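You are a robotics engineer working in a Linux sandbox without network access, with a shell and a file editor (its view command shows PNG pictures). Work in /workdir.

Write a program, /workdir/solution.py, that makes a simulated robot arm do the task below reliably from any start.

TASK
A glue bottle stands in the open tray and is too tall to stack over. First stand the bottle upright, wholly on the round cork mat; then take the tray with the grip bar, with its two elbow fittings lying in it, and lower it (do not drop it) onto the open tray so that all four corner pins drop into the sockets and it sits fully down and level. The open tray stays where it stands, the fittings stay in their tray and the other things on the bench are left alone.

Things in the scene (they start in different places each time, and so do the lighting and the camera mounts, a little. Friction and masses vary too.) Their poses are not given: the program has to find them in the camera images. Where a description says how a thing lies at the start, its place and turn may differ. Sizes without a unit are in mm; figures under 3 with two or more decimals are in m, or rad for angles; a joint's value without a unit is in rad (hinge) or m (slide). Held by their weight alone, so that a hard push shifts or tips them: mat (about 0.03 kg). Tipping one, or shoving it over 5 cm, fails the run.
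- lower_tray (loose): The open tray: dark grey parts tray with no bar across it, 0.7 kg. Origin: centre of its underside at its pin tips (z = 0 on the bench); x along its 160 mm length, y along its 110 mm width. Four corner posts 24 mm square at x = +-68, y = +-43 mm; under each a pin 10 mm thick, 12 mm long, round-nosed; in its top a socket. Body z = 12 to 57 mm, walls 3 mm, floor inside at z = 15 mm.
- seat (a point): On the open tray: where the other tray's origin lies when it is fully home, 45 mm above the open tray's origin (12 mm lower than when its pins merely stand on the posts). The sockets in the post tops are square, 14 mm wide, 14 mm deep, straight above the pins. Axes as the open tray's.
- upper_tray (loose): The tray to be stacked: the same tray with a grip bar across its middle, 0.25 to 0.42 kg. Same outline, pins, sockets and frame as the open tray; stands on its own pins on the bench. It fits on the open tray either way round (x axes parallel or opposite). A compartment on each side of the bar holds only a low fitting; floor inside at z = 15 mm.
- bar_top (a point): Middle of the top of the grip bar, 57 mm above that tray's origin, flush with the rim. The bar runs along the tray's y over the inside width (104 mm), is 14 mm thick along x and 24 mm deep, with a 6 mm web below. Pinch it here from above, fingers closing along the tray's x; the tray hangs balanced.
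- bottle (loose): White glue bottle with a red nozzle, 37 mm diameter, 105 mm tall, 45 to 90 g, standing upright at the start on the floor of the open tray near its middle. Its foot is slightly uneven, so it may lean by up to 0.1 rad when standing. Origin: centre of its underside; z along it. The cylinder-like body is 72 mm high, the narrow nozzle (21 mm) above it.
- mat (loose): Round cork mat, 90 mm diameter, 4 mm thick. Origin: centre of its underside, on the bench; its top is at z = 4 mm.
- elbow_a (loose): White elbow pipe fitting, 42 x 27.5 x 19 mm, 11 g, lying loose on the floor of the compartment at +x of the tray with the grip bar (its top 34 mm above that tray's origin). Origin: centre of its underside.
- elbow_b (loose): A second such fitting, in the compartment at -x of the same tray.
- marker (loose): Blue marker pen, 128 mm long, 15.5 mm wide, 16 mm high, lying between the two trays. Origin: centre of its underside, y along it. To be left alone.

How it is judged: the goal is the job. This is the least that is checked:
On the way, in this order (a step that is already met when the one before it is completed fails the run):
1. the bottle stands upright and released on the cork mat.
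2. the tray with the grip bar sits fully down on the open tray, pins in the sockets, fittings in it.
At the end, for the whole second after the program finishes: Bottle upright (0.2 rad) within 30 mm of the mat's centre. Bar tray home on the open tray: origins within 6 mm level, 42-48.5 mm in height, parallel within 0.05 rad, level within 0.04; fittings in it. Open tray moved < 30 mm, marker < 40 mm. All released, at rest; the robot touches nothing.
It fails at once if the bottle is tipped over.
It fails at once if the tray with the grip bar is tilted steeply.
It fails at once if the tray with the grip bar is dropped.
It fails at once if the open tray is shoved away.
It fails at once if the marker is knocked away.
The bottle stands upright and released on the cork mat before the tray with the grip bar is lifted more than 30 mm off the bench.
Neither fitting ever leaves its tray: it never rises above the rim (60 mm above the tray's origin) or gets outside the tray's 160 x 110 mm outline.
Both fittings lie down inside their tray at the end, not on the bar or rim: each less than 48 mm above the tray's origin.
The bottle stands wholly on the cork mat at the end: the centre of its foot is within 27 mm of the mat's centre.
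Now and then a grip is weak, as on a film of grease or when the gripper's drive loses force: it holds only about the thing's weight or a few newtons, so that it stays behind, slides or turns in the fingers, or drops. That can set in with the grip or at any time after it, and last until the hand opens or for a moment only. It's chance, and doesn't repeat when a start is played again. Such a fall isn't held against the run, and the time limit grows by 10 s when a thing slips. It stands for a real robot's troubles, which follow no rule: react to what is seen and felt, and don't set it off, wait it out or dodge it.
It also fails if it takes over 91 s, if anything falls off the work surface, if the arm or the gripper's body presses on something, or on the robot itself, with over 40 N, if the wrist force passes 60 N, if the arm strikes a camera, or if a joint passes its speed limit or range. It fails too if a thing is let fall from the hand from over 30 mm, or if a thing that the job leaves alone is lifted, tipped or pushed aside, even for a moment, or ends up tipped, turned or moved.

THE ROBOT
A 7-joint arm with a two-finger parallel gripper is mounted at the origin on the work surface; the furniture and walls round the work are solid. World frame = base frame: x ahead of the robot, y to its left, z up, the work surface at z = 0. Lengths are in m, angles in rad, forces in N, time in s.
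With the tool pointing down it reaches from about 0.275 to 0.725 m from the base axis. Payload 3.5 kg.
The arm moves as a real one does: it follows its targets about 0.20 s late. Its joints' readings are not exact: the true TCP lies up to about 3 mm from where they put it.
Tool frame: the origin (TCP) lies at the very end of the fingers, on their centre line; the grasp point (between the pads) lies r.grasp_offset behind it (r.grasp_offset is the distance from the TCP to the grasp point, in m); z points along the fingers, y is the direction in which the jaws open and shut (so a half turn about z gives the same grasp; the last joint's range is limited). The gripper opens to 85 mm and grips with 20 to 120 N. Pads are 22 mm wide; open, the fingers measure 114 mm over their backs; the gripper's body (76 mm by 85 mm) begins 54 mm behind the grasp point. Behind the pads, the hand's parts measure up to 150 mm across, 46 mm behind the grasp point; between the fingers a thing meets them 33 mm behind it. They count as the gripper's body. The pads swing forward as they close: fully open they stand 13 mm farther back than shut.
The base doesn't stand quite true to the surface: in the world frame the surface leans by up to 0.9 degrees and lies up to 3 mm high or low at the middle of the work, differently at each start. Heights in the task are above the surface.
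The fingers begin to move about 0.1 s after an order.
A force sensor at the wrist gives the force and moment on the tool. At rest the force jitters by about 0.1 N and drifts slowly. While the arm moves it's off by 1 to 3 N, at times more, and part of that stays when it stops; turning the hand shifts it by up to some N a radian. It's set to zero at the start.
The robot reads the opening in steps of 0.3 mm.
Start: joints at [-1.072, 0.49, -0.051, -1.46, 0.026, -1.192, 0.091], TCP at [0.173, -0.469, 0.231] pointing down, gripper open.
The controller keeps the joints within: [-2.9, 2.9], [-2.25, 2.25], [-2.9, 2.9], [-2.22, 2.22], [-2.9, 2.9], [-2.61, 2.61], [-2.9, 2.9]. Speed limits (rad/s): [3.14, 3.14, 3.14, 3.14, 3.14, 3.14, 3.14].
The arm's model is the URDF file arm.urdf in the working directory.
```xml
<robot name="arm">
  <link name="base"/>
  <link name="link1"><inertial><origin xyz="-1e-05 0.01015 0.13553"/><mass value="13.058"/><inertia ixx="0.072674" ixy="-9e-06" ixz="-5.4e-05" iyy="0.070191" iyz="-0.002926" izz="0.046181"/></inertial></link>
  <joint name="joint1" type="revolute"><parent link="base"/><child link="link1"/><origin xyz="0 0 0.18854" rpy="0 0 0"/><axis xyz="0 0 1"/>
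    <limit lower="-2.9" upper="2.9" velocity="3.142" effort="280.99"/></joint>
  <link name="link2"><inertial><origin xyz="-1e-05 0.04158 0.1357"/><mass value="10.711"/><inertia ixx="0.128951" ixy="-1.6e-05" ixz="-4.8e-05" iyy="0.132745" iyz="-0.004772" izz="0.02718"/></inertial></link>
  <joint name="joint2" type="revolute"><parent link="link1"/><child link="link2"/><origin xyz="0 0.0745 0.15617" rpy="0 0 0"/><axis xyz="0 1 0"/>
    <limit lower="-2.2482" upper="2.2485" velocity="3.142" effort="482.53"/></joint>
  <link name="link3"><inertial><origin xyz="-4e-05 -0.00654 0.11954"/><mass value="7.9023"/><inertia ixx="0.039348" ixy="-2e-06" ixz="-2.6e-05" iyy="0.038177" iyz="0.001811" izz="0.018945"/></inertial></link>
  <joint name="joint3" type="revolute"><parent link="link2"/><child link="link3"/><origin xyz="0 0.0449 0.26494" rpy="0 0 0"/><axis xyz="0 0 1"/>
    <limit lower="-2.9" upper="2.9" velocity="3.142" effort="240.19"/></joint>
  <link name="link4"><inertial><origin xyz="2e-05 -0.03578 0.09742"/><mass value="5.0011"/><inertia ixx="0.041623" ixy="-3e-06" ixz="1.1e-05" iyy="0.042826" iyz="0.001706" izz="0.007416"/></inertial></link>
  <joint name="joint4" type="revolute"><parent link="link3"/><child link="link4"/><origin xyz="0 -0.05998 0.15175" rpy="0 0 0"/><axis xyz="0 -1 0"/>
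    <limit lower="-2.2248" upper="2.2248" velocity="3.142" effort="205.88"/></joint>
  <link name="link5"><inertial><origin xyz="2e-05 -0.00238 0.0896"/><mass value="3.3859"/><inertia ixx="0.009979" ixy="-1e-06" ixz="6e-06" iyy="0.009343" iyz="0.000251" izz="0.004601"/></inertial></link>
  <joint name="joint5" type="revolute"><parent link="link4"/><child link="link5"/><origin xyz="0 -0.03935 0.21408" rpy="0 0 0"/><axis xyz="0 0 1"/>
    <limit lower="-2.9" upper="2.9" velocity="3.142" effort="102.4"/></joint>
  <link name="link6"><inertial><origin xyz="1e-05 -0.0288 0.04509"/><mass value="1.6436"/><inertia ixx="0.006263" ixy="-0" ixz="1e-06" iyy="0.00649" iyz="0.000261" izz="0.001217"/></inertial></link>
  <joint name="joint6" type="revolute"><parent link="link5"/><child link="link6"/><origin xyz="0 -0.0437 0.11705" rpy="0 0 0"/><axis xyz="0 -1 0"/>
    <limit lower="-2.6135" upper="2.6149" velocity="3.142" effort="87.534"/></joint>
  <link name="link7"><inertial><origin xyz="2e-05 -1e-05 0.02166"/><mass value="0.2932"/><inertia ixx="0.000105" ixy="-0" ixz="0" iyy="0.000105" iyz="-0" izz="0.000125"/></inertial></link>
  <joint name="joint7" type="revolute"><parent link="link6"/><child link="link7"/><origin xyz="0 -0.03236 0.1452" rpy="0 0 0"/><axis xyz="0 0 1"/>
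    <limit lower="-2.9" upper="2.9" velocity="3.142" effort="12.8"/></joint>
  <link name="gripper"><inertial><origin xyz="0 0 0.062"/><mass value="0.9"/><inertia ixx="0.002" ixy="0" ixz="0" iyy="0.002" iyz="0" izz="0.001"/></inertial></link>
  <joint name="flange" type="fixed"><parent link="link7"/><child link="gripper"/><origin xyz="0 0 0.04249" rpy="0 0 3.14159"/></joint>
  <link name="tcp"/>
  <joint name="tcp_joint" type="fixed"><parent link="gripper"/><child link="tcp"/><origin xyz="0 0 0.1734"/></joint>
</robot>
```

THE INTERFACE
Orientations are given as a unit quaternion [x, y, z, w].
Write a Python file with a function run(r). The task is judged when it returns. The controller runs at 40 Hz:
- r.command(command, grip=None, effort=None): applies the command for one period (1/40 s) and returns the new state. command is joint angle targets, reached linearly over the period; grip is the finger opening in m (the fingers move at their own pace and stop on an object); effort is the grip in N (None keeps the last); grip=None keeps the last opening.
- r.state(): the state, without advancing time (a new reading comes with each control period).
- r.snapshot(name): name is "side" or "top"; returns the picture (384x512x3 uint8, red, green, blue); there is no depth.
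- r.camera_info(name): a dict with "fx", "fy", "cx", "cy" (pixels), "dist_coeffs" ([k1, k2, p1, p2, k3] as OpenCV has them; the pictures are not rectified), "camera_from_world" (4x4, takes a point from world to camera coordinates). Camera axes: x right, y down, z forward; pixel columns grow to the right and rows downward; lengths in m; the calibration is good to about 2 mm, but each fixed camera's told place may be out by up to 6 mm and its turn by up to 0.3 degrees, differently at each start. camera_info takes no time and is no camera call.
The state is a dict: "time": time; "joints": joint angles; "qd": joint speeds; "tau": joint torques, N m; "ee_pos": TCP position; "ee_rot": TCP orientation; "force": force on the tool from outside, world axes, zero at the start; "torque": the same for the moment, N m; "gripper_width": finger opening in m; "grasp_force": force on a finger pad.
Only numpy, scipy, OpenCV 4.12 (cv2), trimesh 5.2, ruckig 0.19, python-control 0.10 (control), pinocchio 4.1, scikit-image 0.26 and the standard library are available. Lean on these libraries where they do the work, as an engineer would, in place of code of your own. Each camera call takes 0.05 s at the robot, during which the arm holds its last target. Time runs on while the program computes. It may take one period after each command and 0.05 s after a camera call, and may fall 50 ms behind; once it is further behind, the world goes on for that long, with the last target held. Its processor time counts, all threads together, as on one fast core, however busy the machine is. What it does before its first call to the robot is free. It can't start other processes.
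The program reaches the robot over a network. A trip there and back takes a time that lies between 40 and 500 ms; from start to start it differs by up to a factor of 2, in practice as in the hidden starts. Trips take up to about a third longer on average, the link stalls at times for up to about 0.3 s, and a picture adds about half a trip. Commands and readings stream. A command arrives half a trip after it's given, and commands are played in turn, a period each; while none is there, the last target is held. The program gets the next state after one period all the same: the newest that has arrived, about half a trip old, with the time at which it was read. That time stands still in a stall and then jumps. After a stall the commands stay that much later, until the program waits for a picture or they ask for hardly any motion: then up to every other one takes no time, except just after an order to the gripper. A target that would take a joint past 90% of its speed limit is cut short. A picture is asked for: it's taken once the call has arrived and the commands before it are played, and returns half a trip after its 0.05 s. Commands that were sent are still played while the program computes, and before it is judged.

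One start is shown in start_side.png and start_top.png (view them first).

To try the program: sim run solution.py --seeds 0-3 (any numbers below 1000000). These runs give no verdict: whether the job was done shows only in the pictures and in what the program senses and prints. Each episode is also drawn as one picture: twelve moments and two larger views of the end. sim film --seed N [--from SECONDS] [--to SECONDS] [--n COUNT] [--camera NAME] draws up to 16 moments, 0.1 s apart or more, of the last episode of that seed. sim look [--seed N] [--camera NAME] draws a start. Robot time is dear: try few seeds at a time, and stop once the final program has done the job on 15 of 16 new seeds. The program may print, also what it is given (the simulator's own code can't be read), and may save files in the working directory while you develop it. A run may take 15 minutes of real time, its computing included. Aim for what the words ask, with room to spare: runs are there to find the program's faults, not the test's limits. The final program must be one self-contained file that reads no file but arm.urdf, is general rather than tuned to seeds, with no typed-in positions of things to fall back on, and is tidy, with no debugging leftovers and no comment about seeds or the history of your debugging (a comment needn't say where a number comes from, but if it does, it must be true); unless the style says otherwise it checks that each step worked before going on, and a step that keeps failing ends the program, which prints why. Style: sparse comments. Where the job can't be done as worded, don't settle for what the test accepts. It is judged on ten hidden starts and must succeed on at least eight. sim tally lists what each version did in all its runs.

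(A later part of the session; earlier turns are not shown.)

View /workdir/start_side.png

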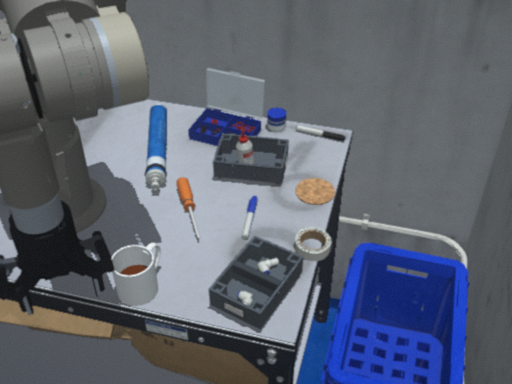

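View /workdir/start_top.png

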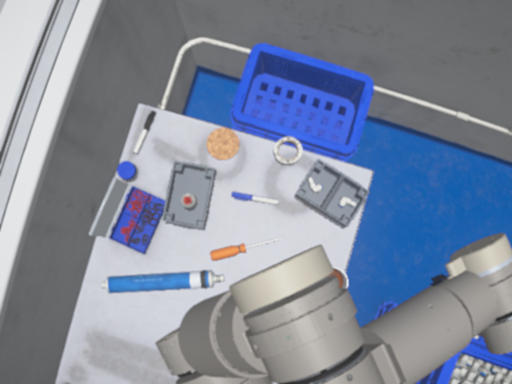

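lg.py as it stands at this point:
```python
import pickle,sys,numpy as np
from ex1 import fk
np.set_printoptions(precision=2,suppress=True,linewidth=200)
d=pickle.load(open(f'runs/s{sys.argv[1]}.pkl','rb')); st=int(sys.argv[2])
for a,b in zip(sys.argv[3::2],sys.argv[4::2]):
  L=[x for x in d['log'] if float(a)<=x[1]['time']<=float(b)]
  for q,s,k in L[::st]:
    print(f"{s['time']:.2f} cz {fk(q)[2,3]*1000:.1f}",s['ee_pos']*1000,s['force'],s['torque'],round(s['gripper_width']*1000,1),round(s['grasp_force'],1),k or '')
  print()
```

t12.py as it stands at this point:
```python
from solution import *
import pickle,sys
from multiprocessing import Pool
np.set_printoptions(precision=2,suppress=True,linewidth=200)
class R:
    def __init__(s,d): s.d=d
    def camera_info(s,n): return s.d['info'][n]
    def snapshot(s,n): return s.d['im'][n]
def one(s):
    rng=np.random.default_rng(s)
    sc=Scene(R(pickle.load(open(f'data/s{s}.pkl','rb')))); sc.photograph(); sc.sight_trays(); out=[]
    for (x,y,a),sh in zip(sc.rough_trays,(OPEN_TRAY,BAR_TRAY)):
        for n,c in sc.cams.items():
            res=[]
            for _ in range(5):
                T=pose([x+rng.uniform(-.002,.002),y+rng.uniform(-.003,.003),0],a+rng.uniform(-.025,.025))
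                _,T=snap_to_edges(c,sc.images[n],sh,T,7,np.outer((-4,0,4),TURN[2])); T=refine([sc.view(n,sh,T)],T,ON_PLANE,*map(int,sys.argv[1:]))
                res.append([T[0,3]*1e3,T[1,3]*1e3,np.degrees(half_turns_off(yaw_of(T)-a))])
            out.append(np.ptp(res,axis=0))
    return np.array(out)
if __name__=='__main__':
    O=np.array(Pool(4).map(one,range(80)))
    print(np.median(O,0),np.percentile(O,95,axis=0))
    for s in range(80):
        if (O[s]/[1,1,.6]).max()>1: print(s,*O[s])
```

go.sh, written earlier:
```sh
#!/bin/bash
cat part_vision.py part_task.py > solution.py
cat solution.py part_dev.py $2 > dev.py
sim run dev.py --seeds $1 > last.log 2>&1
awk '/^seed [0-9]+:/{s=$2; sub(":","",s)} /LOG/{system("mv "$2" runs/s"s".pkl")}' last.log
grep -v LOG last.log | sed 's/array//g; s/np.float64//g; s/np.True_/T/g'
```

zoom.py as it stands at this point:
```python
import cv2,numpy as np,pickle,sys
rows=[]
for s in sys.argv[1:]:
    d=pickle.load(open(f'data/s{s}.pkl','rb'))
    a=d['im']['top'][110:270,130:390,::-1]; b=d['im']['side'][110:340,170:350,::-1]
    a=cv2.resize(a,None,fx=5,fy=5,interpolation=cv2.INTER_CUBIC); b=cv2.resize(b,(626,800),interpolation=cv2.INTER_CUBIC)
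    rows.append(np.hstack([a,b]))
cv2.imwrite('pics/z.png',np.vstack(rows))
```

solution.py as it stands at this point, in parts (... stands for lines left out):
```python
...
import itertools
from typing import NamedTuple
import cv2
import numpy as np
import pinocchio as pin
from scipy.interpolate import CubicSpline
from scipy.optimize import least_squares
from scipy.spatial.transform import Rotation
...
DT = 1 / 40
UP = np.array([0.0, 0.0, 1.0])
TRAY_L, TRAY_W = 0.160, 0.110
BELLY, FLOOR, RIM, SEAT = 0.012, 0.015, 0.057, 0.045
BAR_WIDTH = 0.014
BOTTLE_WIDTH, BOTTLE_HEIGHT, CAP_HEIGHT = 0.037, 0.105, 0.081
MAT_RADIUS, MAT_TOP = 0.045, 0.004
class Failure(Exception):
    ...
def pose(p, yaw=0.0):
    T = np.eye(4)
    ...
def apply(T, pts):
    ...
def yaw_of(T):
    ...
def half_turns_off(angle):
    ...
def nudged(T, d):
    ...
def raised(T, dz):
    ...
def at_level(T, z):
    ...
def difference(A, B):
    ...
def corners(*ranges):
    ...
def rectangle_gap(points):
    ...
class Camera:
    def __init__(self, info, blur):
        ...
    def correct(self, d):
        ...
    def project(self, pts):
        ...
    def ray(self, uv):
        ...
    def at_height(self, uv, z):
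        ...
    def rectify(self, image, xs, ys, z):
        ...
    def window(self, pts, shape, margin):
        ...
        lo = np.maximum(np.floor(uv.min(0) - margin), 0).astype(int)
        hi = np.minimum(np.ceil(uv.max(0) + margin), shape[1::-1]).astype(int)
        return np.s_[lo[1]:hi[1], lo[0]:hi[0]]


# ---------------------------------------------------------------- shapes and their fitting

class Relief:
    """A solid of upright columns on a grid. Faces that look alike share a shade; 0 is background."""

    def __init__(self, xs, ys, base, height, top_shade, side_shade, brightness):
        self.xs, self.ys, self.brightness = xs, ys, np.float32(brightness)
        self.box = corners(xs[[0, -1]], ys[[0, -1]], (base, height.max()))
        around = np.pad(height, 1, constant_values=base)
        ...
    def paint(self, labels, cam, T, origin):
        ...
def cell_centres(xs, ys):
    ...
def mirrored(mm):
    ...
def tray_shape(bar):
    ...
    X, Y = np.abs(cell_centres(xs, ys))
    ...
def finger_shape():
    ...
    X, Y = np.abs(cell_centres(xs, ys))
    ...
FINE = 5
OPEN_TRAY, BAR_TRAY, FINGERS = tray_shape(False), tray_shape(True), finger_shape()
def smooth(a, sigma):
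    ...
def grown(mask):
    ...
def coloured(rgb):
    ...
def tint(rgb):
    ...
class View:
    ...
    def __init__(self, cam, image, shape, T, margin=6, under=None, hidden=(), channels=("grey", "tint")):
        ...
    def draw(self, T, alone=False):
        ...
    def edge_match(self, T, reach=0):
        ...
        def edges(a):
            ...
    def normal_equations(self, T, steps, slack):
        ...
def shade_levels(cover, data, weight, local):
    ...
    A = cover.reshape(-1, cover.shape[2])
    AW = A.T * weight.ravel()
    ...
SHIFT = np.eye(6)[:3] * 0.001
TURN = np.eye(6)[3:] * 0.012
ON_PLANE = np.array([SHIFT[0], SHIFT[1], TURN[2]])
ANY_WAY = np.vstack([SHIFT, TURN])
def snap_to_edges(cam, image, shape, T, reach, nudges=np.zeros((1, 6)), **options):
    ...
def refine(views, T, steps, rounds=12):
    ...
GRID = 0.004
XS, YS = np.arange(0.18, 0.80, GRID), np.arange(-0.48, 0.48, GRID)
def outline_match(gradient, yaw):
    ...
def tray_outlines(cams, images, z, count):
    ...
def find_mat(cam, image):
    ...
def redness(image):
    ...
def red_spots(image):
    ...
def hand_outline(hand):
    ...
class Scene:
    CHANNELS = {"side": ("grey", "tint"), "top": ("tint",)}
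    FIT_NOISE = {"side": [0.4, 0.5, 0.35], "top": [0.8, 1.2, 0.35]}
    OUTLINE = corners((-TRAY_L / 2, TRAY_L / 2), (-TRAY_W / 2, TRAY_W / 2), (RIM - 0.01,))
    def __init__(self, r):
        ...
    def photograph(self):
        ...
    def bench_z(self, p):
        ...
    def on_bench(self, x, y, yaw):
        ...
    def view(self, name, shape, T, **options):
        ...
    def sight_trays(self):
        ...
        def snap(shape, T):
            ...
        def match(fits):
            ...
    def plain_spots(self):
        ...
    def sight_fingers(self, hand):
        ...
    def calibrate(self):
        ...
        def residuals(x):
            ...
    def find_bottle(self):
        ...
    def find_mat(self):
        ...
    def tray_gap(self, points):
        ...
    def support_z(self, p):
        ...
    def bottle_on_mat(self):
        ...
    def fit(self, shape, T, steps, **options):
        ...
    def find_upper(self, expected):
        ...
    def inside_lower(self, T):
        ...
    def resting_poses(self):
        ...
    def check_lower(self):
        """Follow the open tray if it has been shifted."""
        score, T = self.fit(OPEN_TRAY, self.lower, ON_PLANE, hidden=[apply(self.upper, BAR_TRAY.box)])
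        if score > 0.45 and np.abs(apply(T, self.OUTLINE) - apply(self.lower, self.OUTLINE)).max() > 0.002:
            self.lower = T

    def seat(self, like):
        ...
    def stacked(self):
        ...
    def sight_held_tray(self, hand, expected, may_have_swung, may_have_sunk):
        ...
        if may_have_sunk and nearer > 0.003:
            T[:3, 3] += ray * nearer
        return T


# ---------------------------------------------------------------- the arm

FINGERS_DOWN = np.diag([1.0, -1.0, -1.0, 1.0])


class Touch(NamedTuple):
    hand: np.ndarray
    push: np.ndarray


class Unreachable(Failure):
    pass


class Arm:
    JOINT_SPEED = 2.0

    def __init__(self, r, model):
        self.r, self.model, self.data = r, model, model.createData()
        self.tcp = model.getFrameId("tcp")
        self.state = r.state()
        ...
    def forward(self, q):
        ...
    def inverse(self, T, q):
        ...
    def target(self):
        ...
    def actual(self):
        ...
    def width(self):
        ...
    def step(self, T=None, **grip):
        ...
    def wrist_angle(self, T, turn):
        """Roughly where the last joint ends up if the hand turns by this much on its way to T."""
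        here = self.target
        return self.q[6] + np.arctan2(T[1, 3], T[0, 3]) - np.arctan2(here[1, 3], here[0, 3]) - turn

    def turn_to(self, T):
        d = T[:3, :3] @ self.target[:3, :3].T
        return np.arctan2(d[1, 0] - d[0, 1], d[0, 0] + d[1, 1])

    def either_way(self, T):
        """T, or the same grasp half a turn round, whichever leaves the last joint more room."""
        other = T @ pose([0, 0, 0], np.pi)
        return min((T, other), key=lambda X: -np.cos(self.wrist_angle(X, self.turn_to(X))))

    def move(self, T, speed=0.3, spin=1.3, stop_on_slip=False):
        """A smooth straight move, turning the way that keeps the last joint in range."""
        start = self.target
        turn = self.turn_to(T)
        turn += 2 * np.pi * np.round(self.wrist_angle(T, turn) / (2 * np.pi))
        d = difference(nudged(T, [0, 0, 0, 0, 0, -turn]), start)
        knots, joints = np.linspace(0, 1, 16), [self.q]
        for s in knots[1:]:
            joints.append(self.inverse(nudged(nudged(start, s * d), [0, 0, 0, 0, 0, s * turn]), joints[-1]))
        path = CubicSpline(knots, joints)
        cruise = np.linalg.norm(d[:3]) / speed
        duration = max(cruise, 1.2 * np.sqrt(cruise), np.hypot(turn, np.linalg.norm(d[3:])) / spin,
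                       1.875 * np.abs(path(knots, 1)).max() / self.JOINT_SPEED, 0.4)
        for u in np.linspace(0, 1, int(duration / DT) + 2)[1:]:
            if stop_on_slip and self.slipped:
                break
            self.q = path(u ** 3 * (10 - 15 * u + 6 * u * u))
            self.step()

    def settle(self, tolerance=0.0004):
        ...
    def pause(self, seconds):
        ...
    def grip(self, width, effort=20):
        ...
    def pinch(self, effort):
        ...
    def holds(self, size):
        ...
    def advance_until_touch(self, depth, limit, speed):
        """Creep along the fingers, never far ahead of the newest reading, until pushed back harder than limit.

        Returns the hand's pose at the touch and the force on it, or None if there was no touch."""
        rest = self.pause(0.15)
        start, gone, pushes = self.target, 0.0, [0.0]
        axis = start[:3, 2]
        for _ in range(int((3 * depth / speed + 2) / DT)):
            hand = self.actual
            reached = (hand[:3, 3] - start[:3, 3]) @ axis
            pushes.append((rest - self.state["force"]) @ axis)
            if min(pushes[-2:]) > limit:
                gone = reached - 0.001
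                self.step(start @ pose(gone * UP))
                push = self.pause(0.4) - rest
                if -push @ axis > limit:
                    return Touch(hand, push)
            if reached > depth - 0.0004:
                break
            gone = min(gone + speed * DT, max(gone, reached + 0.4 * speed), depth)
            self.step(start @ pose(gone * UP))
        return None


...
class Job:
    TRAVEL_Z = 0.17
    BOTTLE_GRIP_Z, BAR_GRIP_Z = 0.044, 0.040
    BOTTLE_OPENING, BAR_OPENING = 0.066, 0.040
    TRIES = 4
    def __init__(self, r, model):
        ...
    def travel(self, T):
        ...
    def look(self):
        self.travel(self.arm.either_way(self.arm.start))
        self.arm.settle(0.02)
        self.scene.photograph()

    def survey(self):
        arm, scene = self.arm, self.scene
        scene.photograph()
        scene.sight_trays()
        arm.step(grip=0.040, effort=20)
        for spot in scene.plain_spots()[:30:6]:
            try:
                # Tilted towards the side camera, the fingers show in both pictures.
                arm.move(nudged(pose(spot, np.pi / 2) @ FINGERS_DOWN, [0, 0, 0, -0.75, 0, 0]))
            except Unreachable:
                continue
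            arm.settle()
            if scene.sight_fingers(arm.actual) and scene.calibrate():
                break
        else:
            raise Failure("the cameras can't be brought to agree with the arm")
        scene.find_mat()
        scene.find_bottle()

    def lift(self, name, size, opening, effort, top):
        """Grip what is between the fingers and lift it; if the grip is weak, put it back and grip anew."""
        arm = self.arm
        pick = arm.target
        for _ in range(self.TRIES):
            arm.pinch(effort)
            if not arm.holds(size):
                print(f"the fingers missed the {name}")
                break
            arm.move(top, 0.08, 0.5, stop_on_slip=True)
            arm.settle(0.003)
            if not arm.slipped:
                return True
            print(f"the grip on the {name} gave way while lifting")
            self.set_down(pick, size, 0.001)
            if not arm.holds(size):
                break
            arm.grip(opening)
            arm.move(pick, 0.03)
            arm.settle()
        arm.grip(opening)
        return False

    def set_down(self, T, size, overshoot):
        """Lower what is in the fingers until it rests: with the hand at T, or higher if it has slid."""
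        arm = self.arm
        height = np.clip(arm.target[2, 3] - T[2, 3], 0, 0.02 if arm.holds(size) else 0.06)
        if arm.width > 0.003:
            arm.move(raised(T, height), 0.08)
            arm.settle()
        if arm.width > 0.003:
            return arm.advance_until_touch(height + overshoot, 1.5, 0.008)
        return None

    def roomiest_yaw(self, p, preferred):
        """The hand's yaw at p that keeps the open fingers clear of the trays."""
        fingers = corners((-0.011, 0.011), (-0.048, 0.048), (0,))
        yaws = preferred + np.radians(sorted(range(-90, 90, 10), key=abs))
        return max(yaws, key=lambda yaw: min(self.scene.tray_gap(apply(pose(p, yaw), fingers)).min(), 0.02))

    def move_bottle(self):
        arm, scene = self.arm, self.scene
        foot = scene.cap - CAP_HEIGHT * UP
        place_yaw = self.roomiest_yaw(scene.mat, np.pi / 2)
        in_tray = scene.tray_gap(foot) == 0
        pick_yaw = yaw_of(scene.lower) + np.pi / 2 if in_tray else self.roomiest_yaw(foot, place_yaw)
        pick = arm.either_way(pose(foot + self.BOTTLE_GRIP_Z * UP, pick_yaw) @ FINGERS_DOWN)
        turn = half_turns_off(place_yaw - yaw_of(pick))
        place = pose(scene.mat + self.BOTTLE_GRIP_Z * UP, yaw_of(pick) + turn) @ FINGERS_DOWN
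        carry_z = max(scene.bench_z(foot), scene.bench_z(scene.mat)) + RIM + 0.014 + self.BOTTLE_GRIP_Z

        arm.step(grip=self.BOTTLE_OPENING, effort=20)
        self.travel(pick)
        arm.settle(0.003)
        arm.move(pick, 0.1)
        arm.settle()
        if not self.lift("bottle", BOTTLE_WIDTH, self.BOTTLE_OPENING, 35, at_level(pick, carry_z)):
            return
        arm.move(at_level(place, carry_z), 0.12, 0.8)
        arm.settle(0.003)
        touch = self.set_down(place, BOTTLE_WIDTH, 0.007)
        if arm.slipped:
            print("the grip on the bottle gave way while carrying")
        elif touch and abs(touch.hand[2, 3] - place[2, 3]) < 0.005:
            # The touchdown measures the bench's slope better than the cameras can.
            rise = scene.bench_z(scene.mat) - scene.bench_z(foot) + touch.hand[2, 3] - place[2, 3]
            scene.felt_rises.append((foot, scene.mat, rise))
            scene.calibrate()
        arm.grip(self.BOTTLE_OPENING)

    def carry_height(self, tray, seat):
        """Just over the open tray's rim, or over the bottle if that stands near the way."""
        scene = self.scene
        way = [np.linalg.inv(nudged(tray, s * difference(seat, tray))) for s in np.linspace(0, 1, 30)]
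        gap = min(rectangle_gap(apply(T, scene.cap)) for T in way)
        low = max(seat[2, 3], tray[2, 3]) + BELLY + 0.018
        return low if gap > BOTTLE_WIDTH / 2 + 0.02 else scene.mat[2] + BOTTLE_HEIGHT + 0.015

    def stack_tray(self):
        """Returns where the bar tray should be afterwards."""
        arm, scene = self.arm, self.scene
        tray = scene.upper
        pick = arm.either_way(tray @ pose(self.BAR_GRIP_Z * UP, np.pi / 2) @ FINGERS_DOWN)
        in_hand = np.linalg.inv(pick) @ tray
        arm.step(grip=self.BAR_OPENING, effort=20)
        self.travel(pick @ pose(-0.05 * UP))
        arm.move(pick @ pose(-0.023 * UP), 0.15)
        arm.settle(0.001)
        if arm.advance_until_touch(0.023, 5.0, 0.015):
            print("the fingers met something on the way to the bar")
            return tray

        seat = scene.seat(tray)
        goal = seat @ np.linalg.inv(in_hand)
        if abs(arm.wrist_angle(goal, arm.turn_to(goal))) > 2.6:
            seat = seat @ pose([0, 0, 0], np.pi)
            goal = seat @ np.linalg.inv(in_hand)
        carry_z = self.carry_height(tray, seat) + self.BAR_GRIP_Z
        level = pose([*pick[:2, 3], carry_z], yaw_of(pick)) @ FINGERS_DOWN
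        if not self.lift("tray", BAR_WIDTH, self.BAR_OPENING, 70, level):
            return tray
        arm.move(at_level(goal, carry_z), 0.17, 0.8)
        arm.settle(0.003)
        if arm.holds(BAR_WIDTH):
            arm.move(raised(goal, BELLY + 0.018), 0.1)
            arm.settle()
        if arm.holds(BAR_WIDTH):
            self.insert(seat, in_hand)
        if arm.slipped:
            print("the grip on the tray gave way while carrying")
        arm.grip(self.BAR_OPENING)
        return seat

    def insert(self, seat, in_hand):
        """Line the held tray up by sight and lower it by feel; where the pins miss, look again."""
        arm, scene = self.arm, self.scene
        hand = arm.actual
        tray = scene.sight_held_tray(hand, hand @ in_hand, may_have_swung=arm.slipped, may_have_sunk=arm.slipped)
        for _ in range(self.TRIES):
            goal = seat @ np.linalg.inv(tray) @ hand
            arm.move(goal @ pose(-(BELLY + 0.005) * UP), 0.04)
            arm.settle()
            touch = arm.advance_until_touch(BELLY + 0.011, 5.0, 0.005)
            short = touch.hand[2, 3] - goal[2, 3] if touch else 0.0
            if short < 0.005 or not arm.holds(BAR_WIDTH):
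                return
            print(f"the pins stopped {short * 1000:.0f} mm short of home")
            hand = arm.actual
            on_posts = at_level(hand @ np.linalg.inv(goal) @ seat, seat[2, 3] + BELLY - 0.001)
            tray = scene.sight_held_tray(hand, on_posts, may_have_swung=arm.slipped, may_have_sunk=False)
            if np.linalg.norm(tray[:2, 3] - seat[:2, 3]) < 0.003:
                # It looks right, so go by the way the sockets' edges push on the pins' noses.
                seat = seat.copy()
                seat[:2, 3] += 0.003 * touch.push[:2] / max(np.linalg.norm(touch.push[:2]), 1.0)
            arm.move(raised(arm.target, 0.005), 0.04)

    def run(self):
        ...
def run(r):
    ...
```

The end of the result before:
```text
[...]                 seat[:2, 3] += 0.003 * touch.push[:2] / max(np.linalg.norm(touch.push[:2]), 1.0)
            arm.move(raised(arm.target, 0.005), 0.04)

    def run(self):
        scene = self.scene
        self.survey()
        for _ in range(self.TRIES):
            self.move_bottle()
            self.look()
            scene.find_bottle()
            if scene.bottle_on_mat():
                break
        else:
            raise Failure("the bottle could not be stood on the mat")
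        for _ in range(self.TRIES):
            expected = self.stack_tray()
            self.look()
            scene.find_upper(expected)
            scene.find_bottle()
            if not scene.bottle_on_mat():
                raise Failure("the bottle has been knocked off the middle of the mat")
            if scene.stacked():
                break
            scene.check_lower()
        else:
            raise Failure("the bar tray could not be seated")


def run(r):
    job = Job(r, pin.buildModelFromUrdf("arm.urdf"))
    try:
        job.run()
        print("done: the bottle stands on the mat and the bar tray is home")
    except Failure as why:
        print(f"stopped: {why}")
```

```bash
cd /workdir; python3 - <<'E'
s=open('part_task.py').read()
def rep(a,b):
    global s
    assert s.count(a)==1,a
    s=s.replace(a,b)
rep('''        """Follow the open tray if it has been shifted."""
''','''        """Follow the open tray if it has been shifted by more than the fit can be out."""
''')
rep('''        if score > 0.45 and np.abs(apply(T, self.OUTLINE) - apply(self.lower, self.OUTLINE)).max() > 0.002:
''','''        shift = np.abs(apply(T, self.OUTLINE) - apply(self.lower, self.OUTLINE)).max()
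        covered = np.linalg.norm(self.upper[:2, 3] - self.lower[:2, 3]) < TRAY_W
        if score > 0.45 and shift > (0.005 if covered else 0.002):
''')
rep('''        return self.q[6] + np.arctan2(T[1, 3], T[0, 3]) - np.arctan2(here[1, 3], here[0, 3]) - turn
''','''        return self.q[6] + bearing(T) - bearing(self.target) - turn
''')
rep('''        here = self.target
        return self.q[6]''','''        return self.q[6]''')
a=s.index("    def either_way"); b=s.index("    def move(self")
s=s[:a]+'''    def can_turn_to(self, T):
        return abs(self.wrist_angle(T, self.turn_to(T))) < 2.6

'''+s[b:]
rep('''FINGERS_DOWN = np.diag([1.0, -1.0, -1.0, 1.0])

''','''FINGERS_DOWN = np.diag([1.0, -1.0, -1.0, 1.0])
HALF_TURN = np.diag([-1.0, -1.0, 1.0, 1.0])


def bearing(T):
    return np.arctan2(T[1, 3], T[0, 3])


def either_way(T):
    """T, or the same grasp half a turn round, whichever leaves the last joint more room."""
    return T if np.cos(bearing(T) - yaw_of(T)) > 0 else T @ HALF_TURN

''')
rep("self.travel(self.arm.either_way(self.arm.start))","self.travel(self.arm.start)")
s=s.replace("arm.either_way(","either_way(")
rep('''        arm.move(at_level(place, carry_z), 0.12, 0.8)
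''','''        if not arm.can_turn_to(place):
            place = place @ HALF_TURN
        arm.move(at_level(place, carry_z), 0.12, 0.8)
''')
rep('''        if abs(arm.wrist_angle(goal, arm.turn_to(goal))) > 2.6:
            seat = seat @ pose([0, 0, 0], np.pi)
''','''        if not arm.can_turn_to(goal):
            seat = seat @ HALF_TURN
''')
rep('''            if reached > depth - 0.0004:
''','''            if reached > depth - 0.0004 or self.width < 0.003:
''')
a=s.index("    def set_down"); b=s.index("    def roomiest_yaw")
s=s[:a]+'''    def set_down(self, T, overshoot):
        """Lower what is in the fingers until it rests: with the hand at T, or higher if it has slid."""
        arm = self.arm
        arm.move(raised(T, 0.02), 0.05, stop_on_slip=True)
        arm.settle()
        return arm.advance_until_touch(arm.target[2, 3] - T[2, 3] + overshoot, 1.5, 0.008)

'''+s[b:]
rep("self.set_down(pick, size, 0.001)","self.set_down(pick, 0.001)")
rep("self.set_down(place, BOTTLE_WIDTH, 0.007)","self.set_down(place, 0.007)")
rep("rise = scene.bench_z(scene.mat) - scene.bench_z(foot) + touch.hand[2, 3] - place[2, 3]","rise = touch.hand[2, 3] - self.BOTTLE_GRIP_Z - MAT_TOP - scene.bench_z(foot)")
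rep('''        for _ in range(self.TRIES):
            goal = seat @ np.linalg.inv(tray) @ hand
''','''        for attempt in range(self.TRIES):
            if attempt:
                arm.move(raised(arm.target, 0.005), 0.04)
            goal = seat @ np.linalg.inv(tray) @ hand
''')
rep('''1.0)
            arm.move(raised(arm.target, 0.005), 0.04)
''','''1.0)
''')
rep("+ BELLY + 0.018\n","+ BELLY + 0.02\n")
rep("raised(goal, BELLY + 0.018)","raised(goal, BELLY + 0.02)")
open('part_task.py','w').write(s)
s=open('part_vision.py').read()
rep('''FINE = 5
OPEN''','''OPEN''')
rep('''class Relief:''','''FINE = 5  # drawings are made this many times finer than the pictures


class Relief:''')
open('part_vision.py','w').write(s)
E
cat part_vision.py part_task.py > solution.py; python3 -m pyflakes solution.py 2>/dev/null; awk 'length>120' solution.py; ./go.sh 50,70,79 | cut -c1-200
```

```text
seed 50: ran (40.44 s, 1.57 s of it while the program computed)
  peaks (forces smoothed over 0.04 s; joint_speed as a share of its limit): {'wrist_N': 21.91, 'joint_speed': 0.69}
  printed:
    [4.0-4.0] calibrate (T, ([-0.35,  0.03]), ([442.46,  27.76,  -0.7 ]), ([ 439.43, -201.48,   -0.8 ]))
    [4.0-4.0] find_bottle [ -76.76 -121.52   92.4 ]
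    [7.6-8.3] pinch (34.3, 34.6, ([0.15, 0.3 , 3.21]))
    [12.6-16.0] advance_until_touch ('above end', (7.8), ([-4.82, -0.49, 18.2 ]))
    [16.0-16.0] calibrate (T, ([-0.22,  0.17]), ([442.56,  27.67,  -0.49]), ([ 439.55, -201.14,   -1.15]))
    [20.0-20.0] find_bottle [-1.27 -1.9  81.72]
    [23.3-25.3] advance_until_touch None
    [25.3-25.3] carry_height 77
    [25.3-26.0] pinch (11.8, 68.4, ([-0.51,  0.62,  5.7 ]))
    [29.5-29.5] sight_held_tray [ 1.53 -2.96  0.   -0.    0.    0.83]
    [30.8-34.8] advance_until_touch ('above end', (7.5), ([-2.58,  0.4 , 14.58]))
    [38.3-38.3] fit (0.64, ([-0.69,  1.  , -0.55, -0.22,  0.4 ,  0.04]))
    [38.3-38.3] find_bottle [-1.31 -1.93 81.72]
    done: the bottle stands on the mat and the bar tray is home
seed 70: ran (44.71 s, 1.57 s of it while the program computed)
  peaks (forces smoothed over 0.04 s; joint_speed as a share of its limit): {'wrist_N': 16.39, 'joint_speed': 0.59}
  printed:
    [4.1-4.1] calibrate (T, ([0.47, 0.29]), ([464.05,  35.  ,  -2.48]), ([ 427.52, -205.26,   -4.01]))
    [4.1-4.1] find_bottle [ -63.4  -138.98   90.78]
    [10.6-11.3] pinch (35.0, 34.8, ([0.21, 0.17, 3.77]))
    [15.8-19.0] advance_until_touch ('above end', (8.2), ([-3.07, -0.63, 14.45]))
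    [19.0-19.0] calibrate (T, ([0.65, 0.53]), ([464.16,  34.78,  -1.96]), ([ 427.73, -204.66,   -4.6 ]))
    [23.1-23.1] find_bottle [ 1.05 -1.44 82.4 ]
    [26.8-28.9] advance_until_touch None
    [28.9-28.9] carry_height 75
    [28.9-29.6] pinch (11.8, 68.3, ([0.18, 0.05, 3.49]))
    [33.2-33.2] sight_held_tray [-1.67 -0.75  0.   -0.    0.    0.55]
    [34.7-39.0] advance_until_touch ('above end', (6.3), ([-2.97,  0.66, 16.32]))
    [42.4-42.4] fit (0.74, ([-0.11,  0.87, -0.58, -0.16,  0.08, -0.17]))
    [42.4-42.4] find_bottle [ 0.96 -1.39 82.4 ]
    done: the bottle stands on the mat and the bar tray is home
seed 79: ran (48.63 s, 1.19 s of it while the program computed)
  peaks (forces smoothed over 0.04 s; joint_speed as a share of its limit): {'wrist_N': 18.54, 'joint_speed': 0.6}
  printed:
    [4.0-4.0] calibrate (T, ([ 0.13, -0.34]), ([537.26, 166.98,  -2.84]), ([ 426.12, -233.3 ,   -0.72]))
    [4.0-4.0] find_bottle [ 27.3  109.96  91.4 ]
    [7.7-8.3] pinch (35.0, 34.9, ([-1.21, -0.11,  3.88]))
    [12.6-15.8] advance_until_touch ('above end', (7.8), ([-3.47,  0.38, 16.25]))
    [15.8-15.8] calibrate (T, ([ 0.09, -0.49]), ([537.28, 167.27,  -3.34]), ([ 426.07, -233.73,   -0.11]))
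    [19.5-19.5] find_bottle [ 0.18  0.83 80.8 ]
    [22.9-24.9] advance_until_touch None
    [24.9-24.9] carry_height 122
    [24.9-25.5] pinch (11.8, 68.5, ([ 0.63, -0.31,  2.39]))
    the grip on the tray gave way while lifting
    [25.6-26.1] advance_until_touch None
    [27.9-28.5] pinch (11.8, 68.3, ([ 0.12, -0.01,  2.35]))
    the grip on the tray gave way while lifting
    [28.6-29.5] advance_until_touch None
    [31.0-31.6] pinch (11.8, 68.3, ([-0.06, -0.37,  2.17]))
    [37.3-37.3] sight_held_tray [ 0.11 -2.24 -0.    0.   -0.    0.9 ]
    [38.6-42.9] advance_until_touch ('above end', (6.7), ([-3.07,  0.18, 13.79]))
    [46.8-46.8] fit (0.77, ([ 0.41,  1.76, -0.2 , -0.11, -0.61, -0.58]))
    [46.8-46.8] find_bottle [ 0.16  0.81 80.8 ]
    done: the bottle stands on the mat and the bar tray is home
seed 50 drawn, picture: /workdir/pics/film_103_50.png
seed 70 drawn, picture: /workdir/pics/film_103_70.png
seed 79 drawn, picture: /workdir/pics/film_103_79.png
3 run
```

```bash
cd /workdir; python3 lg.py 79 3 25.2 26.3 28.2 29.6; python3 - <<'E'
import pickle,numpy as np
np.set_printoptions(precision=2,suppress=True)
d=pickle.load(open('runs/s70.pkl','rb'))
for q,s,k in d['log'][100:380:20]: print(round(s['time'],1),q,s['ee_pos'])
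E
```

```text
25.21 cz 39.9 [ 426.01 -233.45   39.97] [-0.23 -0.08 -0.14] [ 0.01  0.03 -0.  ] 21.6 0.0 
25.29 cz 39.9 [ 426.07 -233.56   40.12] [-0.89  0.43  2.02] [ 0.15  0.25 -0.  ] 12.1 68.2 
25.37 cz 39.9 [ 426.25 -233.62   40.1 ] [ 0.71 -0.38  3.59] [-0.05 -0.13  0.02] 11.8 68.3 
25.44 cz 39.9 [ 426.25 -233.64   40.11] [ 0.44 -0.22  3.33] [-0.03 -0.06  0.02] 11.8 68.3 
25.52 cz 39.9 [ 426.24 -233.62   40.06] [ 0.48 -0.33  2.38] [-0.04 -0.1  -0.05] 11.8 68.5 
25.58 cz 39.9 [ 426.12 -233.51   39.92] [ 0.33 -0.37  0.16] [-0.05 -0.1  -0.01] 13.7 11.1 
25.63 cz 39.9 [ 426.11 -233.53   39.92] [ 0.44 -0.22  0.56] [ 0.01 -0.11 -0.03] 13.7 8.1 
25.74 cz 39.9 [ 426.11 -233.53   39.87] [ 0.39 -0.32  0.89] [-0.03 -0.12 -0.03] 13.7 7.8 
25.80 cz 39.3 [ 426.1  -233.52   39.86] [ 0.51 -0.48  0.93] [-0.03 -0.1  -0.03] 13.7 7.8 
25.89 cz 38.9 [ 426.11 -233.53   39.86] [ 0.48 -0.48  1.05] [-0.04 -0.12 -0.02] 13.7 7.8 
25.97 cz 38.9 [ 426.1  -233.53   39.86] [ 0.52 -0.25  1.1 ] [-0.03 -0.1  -0.02] 13.7 7.8 
26.04 cz 38.9 [ 426.12 -233.56   39.62] [ 0.44 -0.43  1.38] [ 0.01 -0.03 -0.02] 13.7 7.8 
26.12 cz 38.9 [ 426.11 -233.58   39.24] [ 0.31 -0.46  1.15] [-0.02 -0.05 -0.04] 13.7 7.8 
26.19 cz 38.9 [ 426.11 -233.58   39.05] [ 0.45 -0.28  1.05] [-0.01 -0.06 -0.03] 13.7 7.8 
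26.27 cz 38.9 [ 426.12 -233.58   39.06] [ 0.22 -0.43  1.83] [-0.01  0.01 -0.04] 13.4 23.8 

28.22 cz 39.9 [ 425.98 -233.34   39.85] [ 0.17 -0.07  0.1 ] [0.02 0.01 0.  ] 16.9 0.0 
28.29 cz 39.9 [ 426.03 -233.43   40.05] [ 0.38 -0.09  1.96] [ 0.02 -0.04 -0.02] 11.8 68.3 
28.36 cz 39.9 [ 426.04 -233.43   40.03] [ 0.52 -0.28  2.51] [ 0.02  0.01 -0.  ] 11.8 68.3 
28.43 cz 39.9 [ 426.04 -233.44   40.04] [0.48 0.08 2.33] [ 0.04  0.01 -0.01] 11.8 68.3 
28.52 cz 39.9 [ 426.   -233.49   40.01] [ 0.58 -0.21  0.76] [-0.02 -0.08 -0.02] 13.0 27.4 
28.59 cz 39.9 [ 425.99 -233.46   39.97] [ 0.55 -0.24 -0.29] [-0.03 -0.05 -0.02] 13.7 8.3 
28.67 cz 39.9 [ 425.99 -233.46   39.96] [ 0.57 -0.42  0.  ] [-0.03 -0.07 -0.02] 13.7 7.6 
28.74 cz 39.7 [ 425.99 -233.46   39.97] [ 0.56 -0.29 -0.19] [-0.04 -0.05 -0.01] 13.7 7.5 
28.82 cz 39.1 [ 425.99 -233.46   39.97] [ 0.64 -0.3  -0.31] [-0.02 -0.06 -0.01] 13.7 7.5 
28.89 cz 38.9 [ 425.99 -233.46   39.97] [ 0.54 -0.35 -0.17] [-0.04 -0.05 -0.01] 13.7 7.5 
28.96 cz 38.9 [ 425.99 -233.46   39.97] [ 0.69 -0.28 -0.18] [-0.03 -0.06 -0.02] 13.7 7.5 
29.04 cz 38.9 [ 425.99 -233.46   39.97] [ 0.65 -0.24 -0.07] [-0.03 -0.07 -0.01] 13.7 7.5 
29.12 cz 38.9 [ 426.   -233.47   39.96] [ 0.51 -0.25  0.13] [-0.01 -0.   -0.01] 13.7 7.5 
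29.18 cz 38.9 [ 426.06 -233.51   39.93] [-0.32  0.14  0.49] [ 0.09  0.15 -0.01] 13.7 7.5 
29.27 cz 38.9 [ 426.11 -233.53   39.92] [-0.81  0.55  0.72] [ 0.16  0.27 -0.01] 13.7 7.5 
29.34 cz 38.9 [ 426.16 -233.57   39.71] [-0.66  0.27  0.98] [ 0.14  0.24 -0.02] 13.7 7.5 
29.41 cz 38.9 [ 426.21 -233.46   39.4 ] [-0.71  0.2   0.91] [ 0.08  0.23 -0.02] 13.7 7.5 
29.49 cz 38.9 [ 426.24 -233.36   39.17] [-0.54  0.25  0.92] [ 0.09  0.17 -0.01] 13.7 7.5 {'grip': 0.04, 'effort': 20}
29.55 cz 38.9 [ 426.23 -233.38   39.08] [-0.58  0.16  0.94] [ 0.09  0.17 -0.01] 13.7 7.5 

3.7 [ 0.43  0.64 -0.05 -1.92 -0.77 -1.06 -0.63] [ 0.44 -0.1   0.17]
4.7 [ 0.43  0.64 -0.05 -1.92 -0.77 -1.06 -0.63] [ 0.45 -0.1   0.17]
5.2 [ 0.41  0.67 -0.05 -1.82 -0.67 -1.13 -0.65] [ 0.45 -0.09  0.17]
5.7 [ 0.33  0.76 -0.05 -1.51 -0.42 -1.34 -0.63] [ 0.45 -0.08  0.17]
6.2 [ 0.19  0.8  -0.05 -1.25 -0.13 -1.51 -0.35] [ 0.45 -0.06  0.17]
6.7 [ 0.1   0.7  -0.05 -1.33  0.08 -1.38  0.16] [ 0.46 -0.03  0.17]
7.2 [ 0.15  0.56 -0.05 -1.53  0.12 -1.13  0.74] [ 0.46 -0.    0.17]
7.7 [ 0.23  0.51 -0.05 -1.62  0.05 -1.01  1.16] [0.47 0.03 0.17]
8.2 [ 0.25  0.51 -0.05 -1.64  0.03 -1.    1.27] [0.47 0.04 0.17]
8.7 [ 0.25  0.52 -0.05 -1.65  0.03 -0.98  1.27] [0.47 0.05 0.17]
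9.2 [ 0.25  0.63 -0.05 -1.72  0.04 -0.8   1.27] [0.48 0.05 0.14]
9.7 [ 0.25  0.69 -0.05 -1.74  0.05 -0.71  1.26] [0.47 0.05 0.07]
10.2 [ 0.25  0.69 -0.05 -1.74  0.05 -0.71  1.26] [0.47 0.05 0.06]
10.7 [ 0.25  0.69 -0.05 -1.74  0.05 -0.71  1.26] [0.47 0.05 0.06]
```

```bash
cd /workdir; python3 - <<'E'
s=open('part_task.py').read()
def rep(a,b):
    global s
    assert s.count(a)==1,a
    s=s.replace(a,b)
rep("d = difference(nudged(T, [0, 0, 0, 0, 0, -turn]), start)","d = difference(T @ pose(0, turn), start)")
rep("self.inverse(nudged(nudged(start, s * d), [0, 0, 0, 0, 0, s * turn]), joints[-1])","self.inverse(nudged(start, s * d) @ pose(0, -s * turn), joints[-1])")
open('part_task.py','w').write(s)
E
cat part_vision.py part_task.py > solution.py; cat > t15.py <<'E'
from t12 import *
class M(R):
    def __init__(s,d): s.d=d; s.q=np.array([-1.072,0.49,-0.051,-1.46,0.026,-1.192,0.091]); s.t=0; s.w=.085; s.size=.035; s.qs=[]
    def state(s): return dict(time=s.t,joints=s.q,gripper_width=s.w,grasp_force=99,force=np.zeros(3))
    def command(s,q,grip=None,effort=None):
        s.q=np.array(q); s.t+=DT; s.qs.append(s.q)
        if grip is not None: s.w=grip or s.size
        return s.state()
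def one(s):
    r=M(pickle.load(open(f'data/s{s}.pkl','rb'))); j=Job(r,pin.buildModelFromUrdf('arm.urdf')); sc=j.scene
    def sf(h): sc.finger_sighting=(h[:3,3],{}); return True
    sc.sight_fingers=sf; sc.sight_held_tray=lambda h,e,**k:e
    try:
        j.survey(); j.move_bottle(); j.look(); sc.cap=sc.mat+CAP_HEIGHT*UP; r.size=.012; j.stack_tray(); j.look()
    except Failure as e: print(s,e)
    Q=np.array(r.qs); return np.r_[np.abs(Q).max(0),np.abs(np.diff(Q,axis=0)).max()*40,r.t]
O=np.array(Pool(4).map(one,range(80))); print(O.max(0),O.argmax(0))
E
OMP_NUM_THREADS=1 OPENBLAS_NUM_THREADS=1 python3 t15.py
```

```text
[ 1.07  0.97  0.05  2.21  0.91  1.28  2.49  2.   37.77] [45 47  0  1 11 72 24 21  5]
```

```bash
cd /workdir; sed -i 's/np.abs(np.diff(Q,axis=0)).max()\*40,r.t\]/np.abs(Q[:,3]).argmax()\/40,r.t,sc.finger_sighting[0]]/; s/print(O.max(0),O.argmax(0))/print(O[np.argsort(-O[:,3])[:10]])/' t15.py; OMP_NUM_THREADS=1 OPENBLAS_NUM_THREADS=1 python3 t15.py
```

```text
[[ 1.07  0.9   0.05  2.21  0.79  1.19  0.63  1.25 33.77  0.45 -0.09  0.17]
 [ 1.07  0.8   0.05  2.2   0.71  1.19  1.86  1.27 33.77  0.46 -0.03  0.17]
 [ 1.07  0.88  0.05  2.19  0.72  1.19  1.18  1.27 33.6   0.46 -0.04  0.17]
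 [ 1.07  0.95  0.05  2.19  0.79  1.24  1.95  1.25 35.1   0.45 -0.1   0.17]
 [ 1.07  0.95  0.05  2.19  0.67  1.24  1.21  1.3  33.75  0.47 -0.01  0.17]
 [ 1.07  0.84  0.05  2.19  0.75  1.19  1.11  1.27 32.72  0.46 -0.07  0.17]
 [ 1.07  0.91  0.05  2.18  0.8   1.19  2.36  1.25 31.8   0.46 -0.11  0.17]
 [ 1.07  0.95  0.05  2.18  0.78  1.23  1.2   1.27 31.95  0.46 -0.1   0.17]
 [ 1.07  0.88  0.05  2.18  0.72  1.19  1.74  1.27 34.97  0.47 -0.05  0.17]
 [ 1.07  0.95  0.05  2.18  0.78  1.24  1.21  1.25 32.02  0.46 -0.1   0.17]]
```

```bash
cd /workdir; python3 - <<'E'
s=open('part_task.py').read()
def rep(a,b):
    global s
    assert s.count(a)==1,a
    s=s.replace(a,b)
rep('''            try:
                # Tilted towards the side camera, the fingers show in both pictures.
                arm.move(nudged(pose(spot, np.pi / 2) @ FINGERS_DOWN, [0, 0, 0, -0.75, 0, 0]))
''','''            upright = pose(spot, np.pi / 2) @ FINGERS_DOWN
            try:
                arm.move(upright)
                # Tilted towards the side camera, the fingers show in both pictures.
                arm.move(nudged(upright, [0, 0, 0, -0.75, 0, 0]), spin=0.8)
''')
open('part_task.py','w').write(s)
E
cat part_vision.py part_task.py > solution.py; OMP_NUM_THREADS=1 OPENBLAS_NUM_THREADS=1 python3 t15.py | head -4; sim run solution.py --seeds 1001-1004
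```

```text
[[ 1.07  0.93  0.05  2.07  0.86  1.22  2.45  4.15 38.72  0.42 -0.14  0.17]
 [ 1.07  0.87  0.05  2.04  0.66  1.25  1.92 31.73 32.97  0.52 -0.02  0.17]
 [ 1.07  0.88  0.05  2.04  0.83  1.19  1.76  4.5  37.3   0.44 -0.13  0.17]
 [ 1.07  0.88  0.05  2.04  0.66  1.24  1.9  31.07 32.32  0.51 -0.02  0.17]
seed 1001: ran (44.07 s, 1.11 s of it while the program computed)
  peaks (forces smoothed over 0.04 s; joint_speed as a share of its limit): {'wrist_N': 22.54, 'joint_speed': 0.53}
  printed:
    done: the bottle stands on the mat and the bar tray is home
seed 1002: ran (44.84 s, 1.02 s of it while the program computed)
  peaks (forces smoothed over 0.04 s; joint_speed as a share of its limit): {'wrist_N': 20.34, 'joint_speed': 0.49}
  printed:
    done: the bottle stands on the mat and the bar tray is home
seed 1003: ran (41.98 s, 1.28 s of it while the program computed)
  peaks (forces smoothed over 0.04 s; joint_speed as a share of its limit): {'wrist_N': 18.14, 'joint_speed': 0.49}
  printed:
    done: the bottle stands on the mat and the bar tray is home
seed 1004: ran (44.52 s, 1.12 s of it while the program computed)
  peaks (forces smoothed over 0.04 s; joint_speed as a share of its limit): {'wrist_N': 19.9, 'joint_speed': 0.54}
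  printed:
    done: the bottle stands on the mat and the bar tray is home
seed 1001 drawn, picture: /workdir/pics/film_107_1001.png
seed 1002 drawn, picture: /workdir/pics/film_107_1002.png
seed 1003 drawn, picture: /workdir/pics/film_107_1003.png
seed 1004 drawn, picture: /workdir/pics/film_107_1004.png
4 run
```

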